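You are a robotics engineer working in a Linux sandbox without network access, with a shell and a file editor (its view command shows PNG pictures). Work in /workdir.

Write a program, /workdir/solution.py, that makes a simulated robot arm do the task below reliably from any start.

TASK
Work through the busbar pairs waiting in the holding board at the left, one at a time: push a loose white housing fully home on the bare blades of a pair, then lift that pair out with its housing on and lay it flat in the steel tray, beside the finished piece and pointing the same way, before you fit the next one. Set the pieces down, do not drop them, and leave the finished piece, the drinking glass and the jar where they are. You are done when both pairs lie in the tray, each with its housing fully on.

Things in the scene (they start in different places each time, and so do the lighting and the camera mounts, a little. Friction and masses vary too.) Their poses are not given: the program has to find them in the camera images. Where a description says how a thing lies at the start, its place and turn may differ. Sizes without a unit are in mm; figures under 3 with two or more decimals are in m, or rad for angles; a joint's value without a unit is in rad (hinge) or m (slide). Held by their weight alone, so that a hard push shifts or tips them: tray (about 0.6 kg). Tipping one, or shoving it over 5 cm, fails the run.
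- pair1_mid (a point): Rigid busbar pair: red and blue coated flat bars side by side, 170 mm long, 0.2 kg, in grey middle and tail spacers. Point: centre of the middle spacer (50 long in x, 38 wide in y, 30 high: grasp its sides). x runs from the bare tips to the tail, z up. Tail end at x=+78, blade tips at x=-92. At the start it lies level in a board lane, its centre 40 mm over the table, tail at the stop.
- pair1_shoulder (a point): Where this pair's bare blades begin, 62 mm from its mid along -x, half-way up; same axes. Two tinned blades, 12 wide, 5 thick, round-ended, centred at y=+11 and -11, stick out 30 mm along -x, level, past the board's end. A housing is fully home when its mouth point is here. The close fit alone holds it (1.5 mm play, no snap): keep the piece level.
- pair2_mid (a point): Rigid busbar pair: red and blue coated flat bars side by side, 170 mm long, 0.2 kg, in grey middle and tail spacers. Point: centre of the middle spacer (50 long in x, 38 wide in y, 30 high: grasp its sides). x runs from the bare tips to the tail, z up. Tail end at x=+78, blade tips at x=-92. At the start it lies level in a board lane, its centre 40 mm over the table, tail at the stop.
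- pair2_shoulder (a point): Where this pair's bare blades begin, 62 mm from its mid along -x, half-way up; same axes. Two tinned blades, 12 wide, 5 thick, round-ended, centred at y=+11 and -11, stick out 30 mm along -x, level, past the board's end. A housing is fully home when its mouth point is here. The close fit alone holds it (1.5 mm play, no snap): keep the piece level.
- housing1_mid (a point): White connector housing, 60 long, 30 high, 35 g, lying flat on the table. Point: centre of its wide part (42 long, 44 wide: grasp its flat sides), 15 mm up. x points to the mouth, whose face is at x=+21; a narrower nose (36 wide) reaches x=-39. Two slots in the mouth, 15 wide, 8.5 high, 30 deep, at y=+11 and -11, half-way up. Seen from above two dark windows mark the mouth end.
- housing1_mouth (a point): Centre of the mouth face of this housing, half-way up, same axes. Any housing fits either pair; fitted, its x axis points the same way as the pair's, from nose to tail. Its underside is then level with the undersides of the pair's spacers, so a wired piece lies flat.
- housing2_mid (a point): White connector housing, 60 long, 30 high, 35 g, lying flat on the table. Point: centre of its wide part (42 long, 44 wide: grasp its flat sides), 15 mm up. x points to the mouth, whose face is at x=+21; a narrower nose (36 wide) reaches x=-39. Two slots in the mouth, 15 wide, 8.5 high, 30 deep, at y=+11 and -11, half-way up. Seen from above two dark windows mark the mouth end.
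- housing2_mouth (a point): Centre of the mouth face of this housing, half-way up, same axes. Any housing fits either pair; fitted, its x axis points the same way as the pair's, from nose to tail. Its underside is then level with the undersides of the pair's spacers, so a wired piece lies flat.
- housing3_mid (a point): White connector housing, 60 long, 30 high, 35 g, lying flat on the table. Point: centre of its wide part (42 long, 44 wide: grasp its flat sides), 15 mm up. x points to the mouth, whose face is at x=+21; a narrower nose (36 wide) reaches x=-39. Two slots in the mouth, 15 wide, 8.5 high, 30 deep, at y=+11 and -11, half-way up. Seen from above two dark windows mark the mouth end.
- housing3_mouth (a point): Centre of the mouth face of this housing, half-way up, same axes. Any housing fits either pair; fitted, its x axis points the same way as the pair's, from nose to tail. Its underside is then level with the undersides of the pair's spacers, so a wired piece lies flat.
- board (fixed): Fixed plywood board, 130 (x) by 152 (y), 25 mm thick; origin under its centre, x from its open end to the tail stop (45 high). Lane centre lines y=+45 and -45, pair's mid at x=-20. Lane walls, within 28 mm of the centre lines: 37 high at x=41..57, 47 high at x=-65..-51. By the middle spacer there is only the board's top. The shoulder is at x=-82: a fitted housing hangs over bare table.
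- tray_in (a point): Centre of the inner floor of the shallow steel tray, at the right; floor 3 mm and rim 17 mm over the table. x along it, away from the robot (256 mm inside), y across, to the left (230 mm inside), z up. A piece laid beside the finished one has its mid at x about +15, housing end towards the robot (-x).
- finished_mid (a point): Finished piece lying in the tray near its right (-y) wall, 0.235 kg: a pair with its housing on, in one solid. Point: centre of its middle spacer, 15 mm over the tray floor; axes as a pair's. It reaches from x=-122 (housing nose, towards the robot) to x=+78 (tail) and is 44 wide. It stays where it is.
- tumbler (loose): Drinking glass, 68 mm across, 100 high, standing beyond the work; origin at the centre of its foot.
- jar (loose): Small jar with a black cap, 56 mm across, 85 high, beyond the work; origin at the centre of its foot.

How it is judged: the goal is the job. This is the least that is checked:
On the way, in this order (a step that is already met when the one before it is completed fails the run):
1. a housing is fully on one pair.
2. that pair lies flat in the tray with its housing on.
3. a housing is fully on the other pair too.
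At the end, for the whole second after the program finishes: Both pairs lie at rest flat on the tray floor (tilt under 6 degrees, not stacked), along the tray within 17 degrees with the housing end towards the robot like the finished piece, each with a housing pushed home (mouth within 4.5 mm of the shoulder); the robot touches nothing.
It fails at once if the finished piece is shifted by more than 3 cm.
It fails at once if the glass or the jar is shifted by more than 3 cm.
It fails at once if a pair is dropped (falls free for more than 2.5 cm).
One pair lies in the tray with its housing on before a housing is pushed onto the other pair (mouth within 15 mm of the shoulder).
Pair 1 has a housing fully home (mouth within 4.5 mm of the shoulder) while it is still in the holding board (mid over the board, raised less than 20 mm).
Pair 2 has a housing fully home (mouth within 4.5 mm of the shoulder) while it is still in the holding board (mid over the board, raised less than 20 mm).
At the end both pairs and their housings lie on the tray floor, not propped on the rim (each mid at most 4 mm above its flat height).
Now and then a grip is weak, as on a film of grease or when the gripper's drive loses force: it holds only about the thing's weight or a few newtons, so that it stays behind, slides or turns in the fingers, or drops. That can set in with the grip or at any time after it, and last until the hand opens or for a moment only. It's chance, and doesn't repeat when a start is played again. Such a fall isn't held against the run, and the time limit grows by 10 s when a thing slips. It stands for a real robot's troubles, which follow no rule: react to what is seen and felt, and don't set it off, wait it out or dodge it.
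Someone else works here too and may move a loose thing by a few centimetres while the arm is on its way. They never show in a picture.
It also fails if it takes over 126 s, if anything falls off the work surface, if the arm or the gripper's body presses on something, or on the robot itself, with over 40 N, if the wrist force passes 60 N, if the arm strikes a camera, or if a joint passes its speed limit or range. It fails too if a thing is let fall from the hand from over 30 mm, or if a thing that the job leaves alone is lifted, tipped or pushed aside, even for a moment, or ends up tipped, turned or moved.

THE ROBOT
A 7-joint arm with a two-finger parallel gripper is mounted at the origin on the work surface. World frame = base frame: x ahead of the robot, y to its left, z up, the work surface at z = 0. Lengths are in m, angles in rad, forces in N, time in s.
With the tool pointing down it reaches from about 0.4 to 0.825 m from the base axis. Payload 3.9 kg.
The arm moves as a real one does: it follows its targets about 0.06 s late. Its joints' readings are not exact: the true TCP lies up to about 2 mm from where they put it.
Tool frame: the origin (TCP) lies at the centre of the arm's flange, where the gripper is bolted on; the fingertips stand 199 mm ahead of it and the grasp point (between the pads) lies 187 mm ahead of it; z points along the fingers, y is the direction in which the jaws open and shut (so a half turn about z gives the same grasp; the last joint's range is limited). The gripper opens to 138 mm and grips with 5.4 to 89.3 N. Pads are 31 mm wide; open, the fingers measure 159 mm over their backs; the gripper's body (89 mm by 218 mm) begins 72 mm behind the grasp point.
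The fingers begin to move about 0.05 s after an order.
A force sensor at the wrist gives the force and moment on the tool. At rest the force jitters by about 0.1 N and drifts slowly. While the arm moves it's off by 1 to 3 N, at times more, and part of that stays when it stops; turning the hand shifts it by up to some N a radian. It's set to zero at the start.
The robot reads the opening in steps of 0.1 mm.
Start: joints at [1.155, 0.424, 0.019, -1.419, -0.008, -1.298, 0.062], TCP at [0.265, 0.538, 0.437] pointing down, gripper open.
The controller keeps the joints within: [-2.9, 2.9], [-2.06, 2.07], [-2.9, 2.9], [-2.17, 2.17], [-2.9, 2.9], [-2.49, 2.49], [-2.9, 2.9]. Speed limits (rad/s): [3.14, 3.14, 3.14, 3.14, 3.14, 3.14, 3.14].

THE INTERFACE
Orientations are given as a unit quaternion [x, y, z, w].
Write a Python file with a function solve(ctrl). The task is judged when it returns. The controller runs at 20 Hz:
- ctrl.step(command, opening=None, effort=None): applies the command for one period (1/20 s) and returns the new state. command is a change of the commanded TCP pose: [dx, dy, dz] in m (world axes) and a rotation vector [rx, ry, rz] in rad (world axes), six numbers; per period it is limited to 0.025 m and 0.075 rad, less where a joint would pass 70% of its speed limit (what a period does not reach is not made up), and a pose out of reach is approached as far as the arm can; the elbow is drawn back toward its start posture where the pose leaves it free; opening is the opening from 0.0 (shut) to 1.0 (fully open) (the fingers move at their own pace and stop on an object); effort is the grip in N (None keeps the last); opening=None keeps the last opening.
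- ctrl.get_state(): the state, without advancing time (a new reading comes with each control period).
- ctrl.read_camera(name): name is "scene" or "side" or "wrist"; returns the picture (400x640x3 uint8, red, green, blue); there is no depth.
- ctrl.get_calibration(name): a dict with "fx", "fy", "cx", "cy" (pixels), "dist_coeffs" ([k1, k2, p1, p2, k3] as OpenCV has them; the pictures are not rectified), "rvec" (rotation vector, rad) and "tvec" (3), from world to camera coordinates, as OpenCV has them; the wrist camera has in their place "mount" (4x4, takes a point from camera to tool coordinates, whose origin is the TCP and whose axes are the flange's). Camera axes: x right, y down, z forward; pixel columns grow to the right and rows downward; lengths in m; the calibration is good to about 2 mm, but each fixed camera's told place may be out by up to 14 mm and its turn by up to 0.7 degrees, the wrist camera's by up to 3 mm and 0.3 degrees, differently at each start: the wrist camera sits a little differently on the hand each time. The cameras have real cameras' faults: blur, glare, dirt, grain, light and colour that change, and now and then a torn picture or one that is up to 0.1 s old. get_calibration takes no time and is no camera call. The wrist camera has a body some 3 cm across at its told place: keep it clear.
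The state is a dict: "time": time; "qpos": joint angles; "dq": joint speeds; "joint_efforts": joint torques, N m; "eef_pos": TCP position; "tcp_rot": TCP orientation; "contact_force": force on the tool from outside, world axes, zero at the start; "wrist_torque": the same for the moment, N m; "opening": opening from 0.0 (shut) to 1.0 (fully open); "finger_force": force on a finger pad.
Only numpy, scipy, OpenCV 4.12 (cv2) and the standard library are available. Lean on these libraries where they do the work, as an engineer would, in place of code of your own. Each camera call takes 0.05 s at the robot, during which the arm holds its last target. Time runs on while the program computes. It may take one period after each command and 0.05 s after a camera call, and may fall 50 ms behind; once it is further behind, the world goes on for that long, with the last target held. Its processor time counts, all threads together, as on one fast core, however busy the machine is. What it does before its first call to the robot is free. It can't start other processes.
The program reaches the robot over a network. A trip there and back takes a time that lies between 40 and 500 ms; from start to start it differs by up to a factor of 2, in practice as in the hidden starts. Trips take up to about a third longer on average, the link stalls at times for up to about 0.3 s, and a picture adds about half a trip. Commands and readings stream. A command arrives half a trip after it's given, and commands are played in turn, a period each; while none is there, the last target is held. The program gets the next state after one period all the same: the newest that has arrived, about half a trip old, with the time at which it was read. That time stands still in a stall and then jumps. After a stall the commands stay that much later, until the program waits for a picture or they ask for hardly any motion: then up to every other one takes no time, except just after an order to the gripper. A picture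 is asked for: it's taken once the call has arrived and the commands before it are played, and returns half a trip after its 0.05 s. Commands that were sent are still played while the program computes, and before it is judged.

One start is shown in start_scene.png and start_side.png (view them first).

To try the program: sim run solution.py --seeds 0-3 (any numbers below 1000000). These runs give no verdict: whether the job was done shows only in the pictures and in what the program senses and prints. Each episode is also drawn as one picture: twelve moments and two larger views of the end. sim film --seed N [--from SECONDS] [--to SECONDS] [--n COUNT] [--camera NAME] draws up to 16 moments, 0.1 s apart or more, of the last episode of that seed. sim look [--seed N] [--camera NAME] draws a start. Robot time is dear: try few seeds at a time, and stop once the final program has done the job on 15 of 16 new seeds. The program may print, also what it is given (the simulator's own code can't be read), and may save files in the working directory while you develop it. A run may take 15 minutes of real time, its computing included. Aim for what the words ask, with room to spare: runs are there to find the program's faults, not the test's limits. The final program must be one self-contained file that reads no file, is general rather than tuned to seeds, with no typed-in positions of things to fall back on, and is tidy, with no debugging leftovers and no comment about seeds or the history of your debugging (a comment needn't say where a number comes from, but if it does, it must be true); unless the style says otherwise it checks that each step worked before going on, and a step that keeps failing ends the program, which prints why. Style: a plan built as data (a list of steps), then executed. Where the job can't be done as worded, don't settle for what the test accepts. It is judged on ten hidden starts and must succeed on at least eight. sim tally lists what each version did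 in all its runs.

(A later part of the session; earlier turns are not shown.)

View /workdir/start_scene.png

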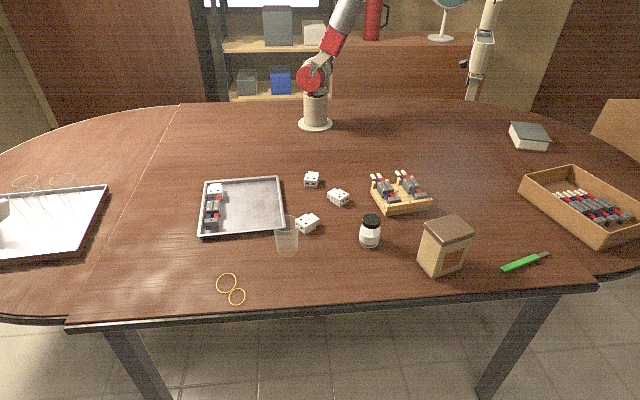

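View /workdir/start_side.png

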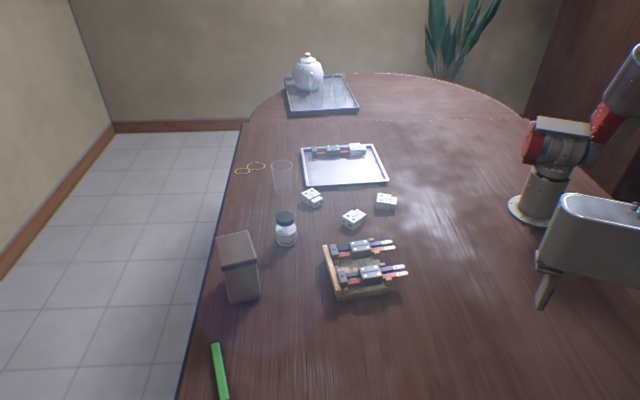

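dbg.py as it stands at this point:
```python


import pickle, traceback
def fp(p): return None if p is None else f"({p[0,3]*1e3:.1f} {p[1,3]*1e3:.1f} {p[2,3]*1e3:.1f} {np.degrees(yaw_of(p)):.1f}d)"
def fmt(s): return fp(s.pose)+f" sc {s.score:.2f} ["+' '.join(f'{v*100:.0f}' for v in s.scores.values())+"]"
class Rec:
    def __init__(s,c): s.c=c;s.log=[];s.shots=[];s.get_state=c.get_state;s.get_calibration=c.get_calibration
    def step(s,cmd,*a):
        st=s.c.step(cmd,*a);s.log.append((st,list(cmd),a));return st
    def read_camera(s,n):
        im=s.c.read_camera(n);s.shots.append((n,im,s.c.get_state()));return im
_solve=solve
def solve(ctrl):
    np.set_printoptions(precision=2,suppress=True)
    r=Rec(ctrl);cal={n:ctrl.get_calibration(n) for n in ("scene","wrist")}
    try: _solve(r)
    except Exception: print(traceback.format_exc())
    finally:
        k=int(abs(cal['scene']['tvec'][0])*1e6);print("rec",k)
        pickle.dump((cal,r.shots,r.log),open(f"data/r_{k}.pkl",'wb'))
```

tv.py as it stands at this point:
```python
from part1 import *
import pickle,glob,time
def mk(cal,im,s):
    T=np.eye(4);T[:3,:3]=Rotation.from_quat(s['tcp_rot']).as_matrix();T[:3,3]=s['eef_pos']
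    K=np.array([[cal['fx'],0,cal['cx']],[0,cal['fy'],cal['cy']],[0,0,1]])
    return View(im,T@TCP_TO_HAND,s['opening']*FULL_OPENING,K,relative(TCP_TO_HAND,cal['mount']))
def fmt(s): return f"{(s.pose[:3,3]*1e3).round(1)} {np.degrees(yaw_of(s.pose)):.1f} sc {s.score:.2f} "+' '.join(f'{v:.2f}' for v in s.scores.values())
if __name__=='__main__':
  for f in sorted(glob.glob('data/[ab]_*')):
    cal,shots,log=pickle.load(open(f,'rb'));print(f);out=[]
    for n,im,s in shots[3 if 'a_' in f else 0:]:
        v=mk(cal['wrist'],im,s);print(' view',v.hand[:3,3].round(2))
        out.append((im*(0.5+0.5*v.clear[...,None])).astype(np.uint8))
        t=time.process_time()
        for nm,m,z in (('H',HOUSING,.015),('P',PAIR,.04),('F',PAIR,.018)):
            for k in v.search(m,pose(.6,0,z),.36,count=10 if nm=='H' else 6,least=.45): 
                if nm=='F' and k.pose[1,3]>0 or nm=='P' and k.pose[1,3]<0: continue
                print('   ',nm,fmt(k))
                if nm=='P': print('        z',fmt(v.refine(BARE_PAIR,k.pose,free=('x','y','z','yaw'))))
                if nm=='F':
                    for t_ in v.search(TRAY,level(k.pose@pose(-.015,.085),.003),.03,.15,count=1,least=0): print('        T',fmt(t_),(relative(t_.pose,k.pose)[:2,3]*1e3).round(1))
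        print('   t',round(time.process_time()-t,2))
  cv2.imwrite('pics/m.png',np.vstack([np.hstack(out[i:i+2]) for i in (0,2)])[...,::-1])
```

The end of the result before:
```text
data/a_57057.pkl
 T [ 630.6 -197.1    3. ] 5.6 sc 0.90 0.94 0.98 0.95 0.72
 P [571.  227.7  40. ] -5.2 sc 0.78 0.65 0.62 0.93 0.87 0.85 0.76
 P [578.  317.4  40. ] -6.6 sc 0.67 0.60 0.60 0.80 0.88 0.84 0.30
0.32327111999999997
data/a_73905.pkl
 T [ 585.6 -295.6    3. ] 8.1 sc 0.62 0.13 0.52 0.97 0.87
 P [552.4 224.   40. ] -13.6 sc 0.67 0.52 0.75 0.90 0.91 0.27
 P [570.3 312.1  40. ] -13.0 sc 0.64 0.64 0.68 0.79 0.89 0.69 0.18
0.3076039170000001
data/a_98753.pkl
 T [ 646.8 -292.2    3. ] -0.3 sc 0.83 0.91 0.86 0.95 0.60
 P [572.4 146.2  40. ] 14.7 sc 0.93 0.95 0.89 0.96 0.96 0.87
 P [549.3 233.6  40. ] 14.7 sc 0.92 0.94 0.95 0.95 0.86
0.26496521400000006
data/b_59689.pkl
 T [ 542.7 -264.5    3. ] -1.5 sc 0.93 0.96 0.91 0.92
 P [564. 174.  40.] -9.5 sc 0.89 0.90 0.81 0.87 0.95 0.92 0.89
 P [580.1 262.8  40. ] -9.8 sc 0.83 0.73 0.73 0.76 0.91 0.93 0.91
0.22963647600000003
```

```bash
cd /workdir; sim run dev.py --seeds 1,2 2>&1
```

```text
seed 1: ran (56.84 s, 1.05 s of it while the program computed)
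  peaks (forces smoothed over 0.04 s; joint_speed as a share of its limit): {'wrist_N': 18.77, 'joint_speed': 0.41}
  printed:
      0.0 s  survey
      tray (647.1 -294.0 3.0 -0.3d) sc 0.85 [90 88 96 65] ['(573.4 144.3 40.0 14.7d) sc 0.93 [95 94 92 97 93 87]', '(550.4 231.4 40.0 14.8d) sc 0.89 [84 91 84 94 92 89]']
      housings ['(654.0 -74.9 15.0 -8.7d)', '(640.2 35.4 15.0 -28.1d)', '(460.0 44.9 15.0 48.3d)']
      3.1 s  pair 1: pick housing
      housing (459.2 42.2 15.0 48.5d) room 0.0513843544690125
      held (3.1 1.7 -3.5 0.1d) hand (456.9 40.2 18.5 48.5d) open 0.04395176624509377 34.99977797269821
      8.2 s  pair 1: line up
      blades (573.2 140.4 40.0 14.8d) sc 0.91 [97 92 84 91] held (3.0 -0.0 -3.5 0.6d) err (-0.4 -1.3 0.2 -0.3d) 0.04395176624509377 34.99991599470377
      height error -0.301570519988581 (573.2 140.4 39.7 14.8d) sc 0.91 [97 92 85 91]
      blades (573.2 141.4 40.0 14.8d) sc 0.95 [98 91 96 96] held (2.9 -0.0 -3.5 0.5d) err (0.2 0.2 -0.3 0.0d) 0.04395176624509377 35.000009983778
     12.7 s  pair 1: push on
      pushed (575.0 142.8 40.0 15.1d) sc 0.94 [95 98 93 98 85] | (494.1 120.5 39.2 15.3d) sc 0.96 [95 97] gap 0.946885719552995 held (2.9 -0.0 -3.5 0.5d) [-5.45 -1.36  3.27] 0.04395176624509377
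     17.1 s  pair 1: find piece
      piece (573.9 142.9 40.0 15.1d) sc 0.92 [93 98 88 93 95 85] | housing (494.3 121.0 40.0 15.1d) sc 0.97 [97 97] gap -0.4
     18.7 s  pair 1: lift piece
             a finger met something on the way down; going on from 'find piece'
     19.9 s  pair 1: find piece
      piece (574.0 142.2 40.0 15.2d) sc 0.91 [92 97 88 93 94 83] | housing (494.3 120.2 40.0 15.2d) sc 0.97 [96 97] gap -0.3
     21.3 s  pair 1: lift piece
      gripped (6.8 0.0 0.4 -0.1d) [-1.36  0.02  2.73]
      held pair (575.2 142.5 71.6 15.4d) sc 0.95 [98 98 97 99 94 87] (1.2 -0.1 -3.8 0.2d) pitch -0.3 0.03790335804622766 49.99912977218628 [-0.35 -0.04 -2.4 ]
     25.4 s  pair 1: lay piece
      held pair (664.4 -307.6 71.2 0.1d) sc 0.95 [99 99 98 99 91 86] (1.5 -0.0 -4.3 0.2d) pitch -1.1 0.03790335804622766 49.99967336654663 [-0.56  0.01 -2.33]
      tray (654.4 -294.0 3.0 0.0d) sc 0.93 [97 92 90] (647.1 -294.0 3.0 -0.3d)
     31.9 s  pair 1: check piece
      piece (669.2 -312.5 18.0 -0.1d) sc 0.88 [91 98 72 93 94 81] | housing (586.3 -313.3 18.0 1.2d) sc 0.75 [95 55] gap -0.1
      in tray (14.7 -18.5 15.0 -0.1d)
     33.6 s  pair 2: pick housing
      housing (639.2 40.6 15.0 -27.7d) room 0.05477554189420849
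      held None hand (636.9 41.4 17.0 -27.7d) open 0.04395176624509377 34.99946912750602
             the housing is not square between the pads; going on from 'pick housing'
     38.9 s  pair 2: pick housing
      housing (641.6 39.2 15.0 -27.0d) room 0.05376959343842786
      held None hand (640.5 40.3 18.0 -27.0d) open 0.04395176624509377 35.00019354745746
             the housing is not square between the pads; going on from 'pick housing'
     43.0 s  pair 2: pick housing
      housing (641.3 39.7 15.0 -26.3d) room 0.054283203511991784
      held None hand (639.8 40.7 18.0 -26.3d) open 0.044086175316179685 2.5065896892920136
             the housing is not square between the pads; going on from 'pick housing'
     47.1 s  pair 2: pick housing
      housing (641.4 40.4 15.0 -25.8d) room 0.054994112281936736
      held None hand (639.6 41.2 17.9 -25.8d) open 0.04395176624509377 34.999622851610184
             the housing is not square between the pads; going on from 'pick housing'
     51.2 s  pair 2: pick housing
      housing (641.3 39.6 15.0 -25.2d) room 0.054281754375313955
      held None hand (639.7 40.6 17.9 -25.2d) open 0.04395176624509377 35.000196285545826
    Giving up: 'pair 2: pick housing' keeps failing: the housing is not square between the pads.
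    rec 98753
seed 2: ran (29.48 s, 0.42 s of it while the program computed)
  peaks (forces smoothed over 0.04 s; joint_speed as a share of its limit): {'wrist_N': 3.13, 'joint_speed': 0.29}; upsets: ['housing1 was moved 19 mm at 4.6 s']
  printed:
      0.0 s  survey
      tray (542.6 -265.3 3.0 -1.5d) sc 0.90 [95 91 85] ['(564.4 172.9 40.0 -9.6d) sc 0.89 [90 79 88 95 92 89]', '(580.6 261.6 40.0 -9.7d) sc 0.84 [75 75 80 90 93 92]']
      housings ['(680.7 -73.6 15.0 -20.0d)', '(541.0 49.0 15.0 0.3d)', '(445.3 -5.2 15.0 31.3d)']
      3.3 s  pair 1: pick housing
      housing (540.4 50.4 15.0 0.9d) room 0.05764189718916914
      held None hand (537.6 49.5 18.1 0.8d) open 0.04395176624509377 34.999836310744286
             the housing is not square between the pads; going on from 'pick housing'
      8.9 s  pair 1: pick housing
      housing (541.6 48.3 15.0 0.5d) room 0.05745656677693704
      held None hand (539.6 48.3 17.5 0.5d) open 0.044086175316179685 0.7554217714641709
             the housing is not square between the pads; going on from 'pick housing'
     13.6 s  pair 1: pick housing
      housing (541.5 46.9 15.0 0.5d) room 0.056709817634518524
      held None hand (539.8 46.9 18.1 0.5d) open 0.04395176624509377 35.00045886263251
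             the housing is not square between the pads; going on from 'pick housing'
     18.2 s  pair 1: pick housing
      housing (541.6 46.3 15.0 0.4d) room 0.05648143451506856
      held None hand (539.7 46.0 18.1 0.4d) open 0.04395176624509377 34.99979901127517
             the housing is not square between the pads; going on from 'pick housing'
     22.8 s  pair 1: pick housing
      housing (541.5 45.0 15.0 0.3d) room 0.0557436681334252
      held None hand (539.6 44.7 18.0 0.3d) open 0.044086175316179685 0.7897228351794183
    Giving up: 'pair 1: pick housing' keeps failing: the housing is not square between the pads.
    rec 59689
seed 1 drawn, picture: /workdir/pics/film_7_1.png
seed 2 drawn, picture: /workdir/pics/film_7_2.png
2 run
```

```bash
cd /workdir; cat > sh.py <<'E'
import sys,pickle,cv2,numpy as np
def show(k,idx,cols=3,crop=None,sc=1):
    cal,shots,log=pickle.load(open(f'data/r_{k}.pkl','rb'));out=[]
    for i in (idx or range(len(shots))):
        im=shots[i][1][...,::-1].copy()[:300]
        if crop: im=cv2.resize(im[crop[0]:crop[1],crop[2]:crop[3]],None,fx=sc,fy=sc,interpolation=cv2.INTER_CUBIC)
        cv2.putText(im,f"{i} {shots[i][2]['time']:.1f}",(5,20),0,.6,(0,255,0),2);out.append(im)
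    while len(out)%cols: out.append(out[0]*0)
    cv2.imwrite('pics/m.png',np.vstack([np.hstack(out[i:i+cols]) for i in range(0,len(out),cols)]))
if __name__=='__main__': show(sys.argv[1],eval(sys.argv[2]) if len(sys.argv)>2 else None)
E
python3 sh.py 98753 'range(15)'; python3 -c "
import pickle
cal,shots,log=pickle.load(open('data/r_98753.pkl','rb'))
for s,c,a in log:
  if 14<s['time']<22: print(round(s['time'],2),(s['eef_pos']*1e3).round(1),s['contact_force'].round(1),round(s['opening']*138,1),round(s['finger_force'],1))
"
```

View /workdir/pics/m.png

```text
14.03 [462.5 112.1 242.5] [-0.5 -0.2 -0.5] 44.0 35.0
14.08 [463.1 112.3 242.5] [-0.4 -0.  -0.3] 44.0 35.0
14.13 [463.7 112.5 242.5] [-0.6 -0.  -0.4] 44.0 35.0
14.19 [464.4 112.6 242.5] [-0.3 -0.2  0.1] 44.0 35.0
14.23 [464.8 112.8 242.5] [-0.5 -0.1 -0.1] 44.0 35.0
14.28 [465.4 112.9 242.5] [-0.6 -0.  -0.2] 44.0 35.0
14.34 [466.1 113.1 242.6] [-0.7 -0.  -0.2] 44.0 35.0
14.39 [466.6 113.3 242.6] [-0.6 -0.1 -0.3] 44.0 35.0
14.41 [466.8 113.3 242.6] [-0.7  0.1 -0.4] 44.0 35.0
14.46 [467.4 113.5 242.6] [-0.7  0.2 -0.6] 44.0 35.0
14.49 [467.8 113.6 242.6] [-0.7  0.  -0.5] 44.0 35.0
14.54 [468.6 113.8 242.6] [-0.8  0.1 -0.2] 44.0 35.0
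14.62 [470.6 114.3 242.5] [-0.7  0.1 -0.5] 44.0 35.0
14.67 [472.3 114.8 242.5] [-0.3 -0.1 -0.3] 44.0 35.0
14.72 [473.9 115.2 242.6] [-0.5 -0.1 -0.2] 44.0 35.0
14.76 [475.1 115.5 242.6] [-0.2  0.1 -0.4] 44.0 35.0
14.79 [476.1 115.8 242.5] [-0.2 -0.3 -0.3] 44.0 35.0
14.84 [477.5 116.1 242.5] [-0.5  0.1 -0.1] 44.0 35.0
14.93 [480.  116.8 242.5] [-0.6 -0.2 -0.4] 44.0 35.0
14.98 [481.7 117.2 242.5] [-0.5 -0.3 -0.1] 44.0 35.0
15.03 [482.9 117.6 242.5] [-0.5 -0.6 -0.3] 44.0 35.0
15.07 [484.4 117.9 242.5] [-0.4 -0.2 -0.2] 44.0 35.0
15.11 [485.3 118.2 242.5] [-0.5 -0.5 -0.2] 44.0 35.0
15.16 [486.4 118.4 242.5] [ 0.6  0.1 -0.9] 44.0 35.0
15.24 [486.6 118.5 242.6] [-0.7 -0.1 -0.4] 44.0 35.0
15.28 [486.8 118.6 242.5] [-0.8 -0.1 -0.7] 44.0 35.0
15.32 [487.2 118.7 242.5] [-0.7 -0.2 -0.6] 44.0 35.0
15.38 [487.9 118.9 242.5] [-0.1 -0.4 -0.5] 44.0 35.0
15.4 [488.2 118.9 242.6] [-0.2 -0.1 -0.2] 44.0 35.0
15.45 [488.8 119.1 242.6] [-0.6 -0.2 -0.3] 44.0 35.0
15.53 [489.6 119.3 242.6] [-0.3  0.  -0.4] 44.0 35.0
15.53 [489.7 119.3 242.6] [-0.4 -0.1 -0.4] 44.0 35.0
15.6 [490.1 119.4 242.5] [-0.7 -0.3 -0.4] 44.0 35.0
15.68 [490.6 119.6 242.5] [-1.  -0.3 -0.4] 44.0 35.0
15.72 [490.8 119.6 242.4] [-1.3 -0.5 -0.1] 44.0 35.0
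15.77 [490.8 119.6 242.4] [-1.5 -0.4 -0. ] 44.0 35.0
15.83 [490.9 119.6 242.3] [-1.6 -0.5  0.1] 44.0 35.0
15.88 [490.9 119.6 242.3] [-1.8 -0.6  0.4] 44.0 35.0
15.92 [491.  119.6 242.3] [-1.7 -0.5  0. ] 44.0 35.0
15.97 [491.3 119.7 242.2] [-1.6 -0.6  0.2] 44.0 35.0
16.04 [491.6 119.8 242.2] [-1.7 -0.6  0. ] 44.0 35.0
16.09 [491.6 119.9 242.1] [-1.9 -0.7  0.1] 44.0 35.0
16.14 [491.7 119.9 242.1] [-2.1 -0.7  0.3] 44.0 35.0
16.18 [491.7 119.9 242.1] [-2.3 -0.7  0.7] 44.0 35.0
16.79 [491.9 120.  241.7] [-5.9 -1.4  3.5] 44.0 35.0
16.82 [491.9 120.  241.7] [-5.9 -1.5  3.4] 44.0 35.0
16.88 [491.9 120.  241.7] [-5.9 -1.4  3.4] 44.0 35.0
16.95 [491.9 120.  241.7] [-5.9 -1.5  3.5] 44.0 35.0
17.01 [491.9 120.  241.7] [-5.8 -1.4  3.4] 44.0 35.0
17.06 [491.9 120.  241.7] [-5.9 -1.5  3.5] 44.0 35.0
17.07 [491.9 120.  241.7] [-5.9 -1.4  3.4] 44.0 35.0
17.12 [492.8 120.2 241.7] [-1.2 -0.5 -1.2] 47.0 0.0
17.21 [494.7 120.8 242.1] [ 2.8  0.9 -2. ] 59.4 0.0
17.27 [493.3 120.5 242.2] [-0.9 -0.7 -0.8] 61.3 0.0
17.32 [493.1 120.4 242.4] [-1.4 -0.6 -0.1] 61.7 0.0
17.36 [493.7 120.5 242.7] [-0.1 -0.5 -0.4] 61.8 0.0
17.41 [494.  120.6 243. ] [-0.3 -0.2 -0. ] 62.0 0.0
17.46 [494.1 120.6 243.2] [-0.1 -0.1  0.2] 62.0 0.0
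17.5 [493.8 120.5 243.4] [-0.2 -0.  -0.4] 62.6 0.0
17.52 [493.7 120.5 243.5] [-0.3 -0.  -0.4] 63.0 0.0
17.58 [492.9 120.3 244.9] [ 0.1  0.2 -1. ] 63.7 0.0
17.59 [492.8 120.2 245.2] [ 0.   0.4 -1. ] 63.8 0.0
17.64 [491.4 119.8 248. ] [-0.5  0.1 -1.3] 64.0 0.0
17.73 [488.3 118.6 258. ] [-5.2 -0.4  3.3] 64.0 0.0
17.81 [491.7 119.8 267.1] [-1.7 -0.5 -0.7] 64.0 0.0
17.86 [496.6 121.5 273.9] [-0.2 -0.4  2. ] 64.0 0.0
17.91 [502.5 123.7 279. ] [-0.4  0.5 -0.6] 64.0 0.0
17.96 [508.2 125.6 283.6] [-0.2  0.2  1.6] 64.0 0.0
18.01 [512.8 127.1 286.1] [1.5 0.8 1.3] 64.0 0.0
18.06 [514.4 127.6 286.6] [0.3 0.5 0.4] 64.0 0.0
18.11 [515.  127.5 286.4] [-0.2  0.  -0. ] 64.0 0.0
18.12 [515.1 127.4 286.2] [-0.3 -0.2  0. ] 64.0 0.0
18.18 [515.4 127.3 285.8] [-0.5 -0.2  0.1] 64.0 0.0
18.82 [517.2 127.2 284.2] [-0.5 -0.2  0.1] 64.0 0.0
18.83 [517.2 127.2 284.2] [-0.6 -0.1  0.1] 64.0 0.0
18.88 [517.2 127.2 284.2] [-0.5 -0.2  0.1] 64.0 0.0
18.98 [517.2 127.2 284.2] [-0.5 -0.2  0.1] 64.0 0.0
19.02 [517.2 127.2 284.2] [-0.6 -0.2  0.2] 64.0 0.0
19.07 [517.2 127.2 284.2] [-0.5 -0.3  0. ] 64.0 0.0
19.12 [517.4 127.2 284.1] [-0.9 -0.6 -0. ] 64.0 0.0
19.18 [518.1 127.5 283.9] [-1.1 -0.5  0.5] 64.0 0.0
19.18 [518.1 127.5 283.9] [-1.1 -0.5  0.5] 64.0 0.0
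19.21 [518.9 127.8 283.4] [-1.6 -0.8  0.6] 64.0 0.0
19.26 [521.8 129.  281.8] [-2.8 -1.6  0.8] 64.0 0.0
19.37 [536.1 134.3 276.1] [-0.8 -0.3  0.4] 64.0 0.0
19.42 [542.9 136.2 272.6] [11.9  3.1 -7.4] 64.0 0.0
19.48 [546.2 136.4 272.1] [-9.7 -3.5  5.7] 64.0 0.0
19.52 [554.4 138.6 267.9] [-0.6 -0.4 -0.3] 64.0 0.0
19.56 [559.3 139.8 265.8] [ 3.9  0.9 -2.9] 64.0 0.0
19.61 [563.9 140.4 264.5] [-0.3 -0.1  0.7] 64.0 0.0
19.68 [567.  140.2 263. ] [-0.3  0.  -0.3] 64.0 0.0
19.73 [567.7 139.5 262.7] [-0.7 -0.1 -0.2] 64.0 0.0
19.77 [568.  138.7 262.8] [-0.3 -0.6  0.1] 64.0 0.0
19.81 [568.2 138.2 262.9] [-0.3 -0.6  0.2] 64.0 0.0
19.86 [568.3 137.6 262.6] [-0.7 -0.3  0.2] 64.0 0.0
19.9 [568.5 137.3 262.3] [-0.4  0.  -0.7] 64.0 0.0
19.95 [568.4 137.3 262.5] [-0.7 -0.5 -0.1] 64.0 0.0
20.01 [567.  137.9 263.7] [ 0.6  0.1 -0.4] 64.0 0.0
20.07 [561.8 137.9 267.6] [-1.4 -0.1  0.1] 64.0 0.0
20.12 [558.2 138.2 270.8] [-1.1  0.2  0.7] 64.0 0.0
20.18 [555.4 138.6 272.9] [-2.9 -0.5  2.1] 64.0 0.0
20.23 [554.4 139.8 273.4] [-0.4  0.4  0.4] 64.0 0.0
20.27 [554.  140.7 273.3] [ 0.   0.4 -0.4] 64.0 0.0
20.32 [553.  141.6 273.6] [0.6 0.4 0.1] 64.0 0.0
20.38 [549.2 141.3 274.4] [ 0.4  0.1 -0. ] 64.0 0.0
20.43 [543.9 140.1 275.6] [ 1.3  1.1 -1.2] 64.0 0.0
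20.48 [537.1 138.1 277.6] [ 0.  -0.4 -0.7] 64.0 0.0
20.5 [533.5 137.  278.8] [-0.4  0.3 -0.2] 64.0 0.0
20.55 [526.6 134.6 281.1] [-0.7 -0.4  0.5] 64.0 0.0
20.62 [518.6 132.  283.5] [-4.4 -1.5  1. ] 64.0 0.0
20.67 [515.9 131.2 284.2] [-2.  -0.1  0.2] 64.0 0.0
20.73 [515.4 130.4 284.6] [-0.3 -0.5  0.4] 64.0 0.0
20.77 [515.3 130.1 284.6] [-0.7 -0.4  0.3] 64.0 0.0
20.82 [515.4 129.9 284.4] [-0.5 -0.1 -0.3] 64.0 0.0
21.44 [516.  126.9 284. ] [-0.6 -0.2  0.2] 64.0 0.0
21.48 [516.1 126.9 284. ] [-0.3  0.   0.2] 64.0 0.0
21.52 [516.  126.9 284. ] [-0.6 -0.1  0.1] 64.0 0.0
21.59 [516.1 126.9 284. ] [-0.3 -0.   0.2] 64.0 0.0
21.64 [516.  126.9 284. ] [-0.5 -0.   0.1] 64.0 0.0
21.7 [516.1 126.8 284. ] [-0.4 -0.   0.2] 64.0 0.0
21.74 [516.1 126.7 284. ] [-0.6 -0.1  0.2] 64.0 0.0
21.79 [516.2 126.4 284. ] [-0.4  0.3  0.3] 64.0 0.0
21.82 [516.5 126.1 283.7] [-0.6 -0.   1.1] 64.0 0.0
21.87 [518.6 126.2 282.3] [-3.1 -1.8  0.6] 64.0 0.0
21.92 [524.5 127.9 280.1] [-2.8 -0.9  0.8] 64.0 0.0
21.98 [535.2 131.3 276.2] [-0.9 -0.5  0.7] 64.0 0.0
```

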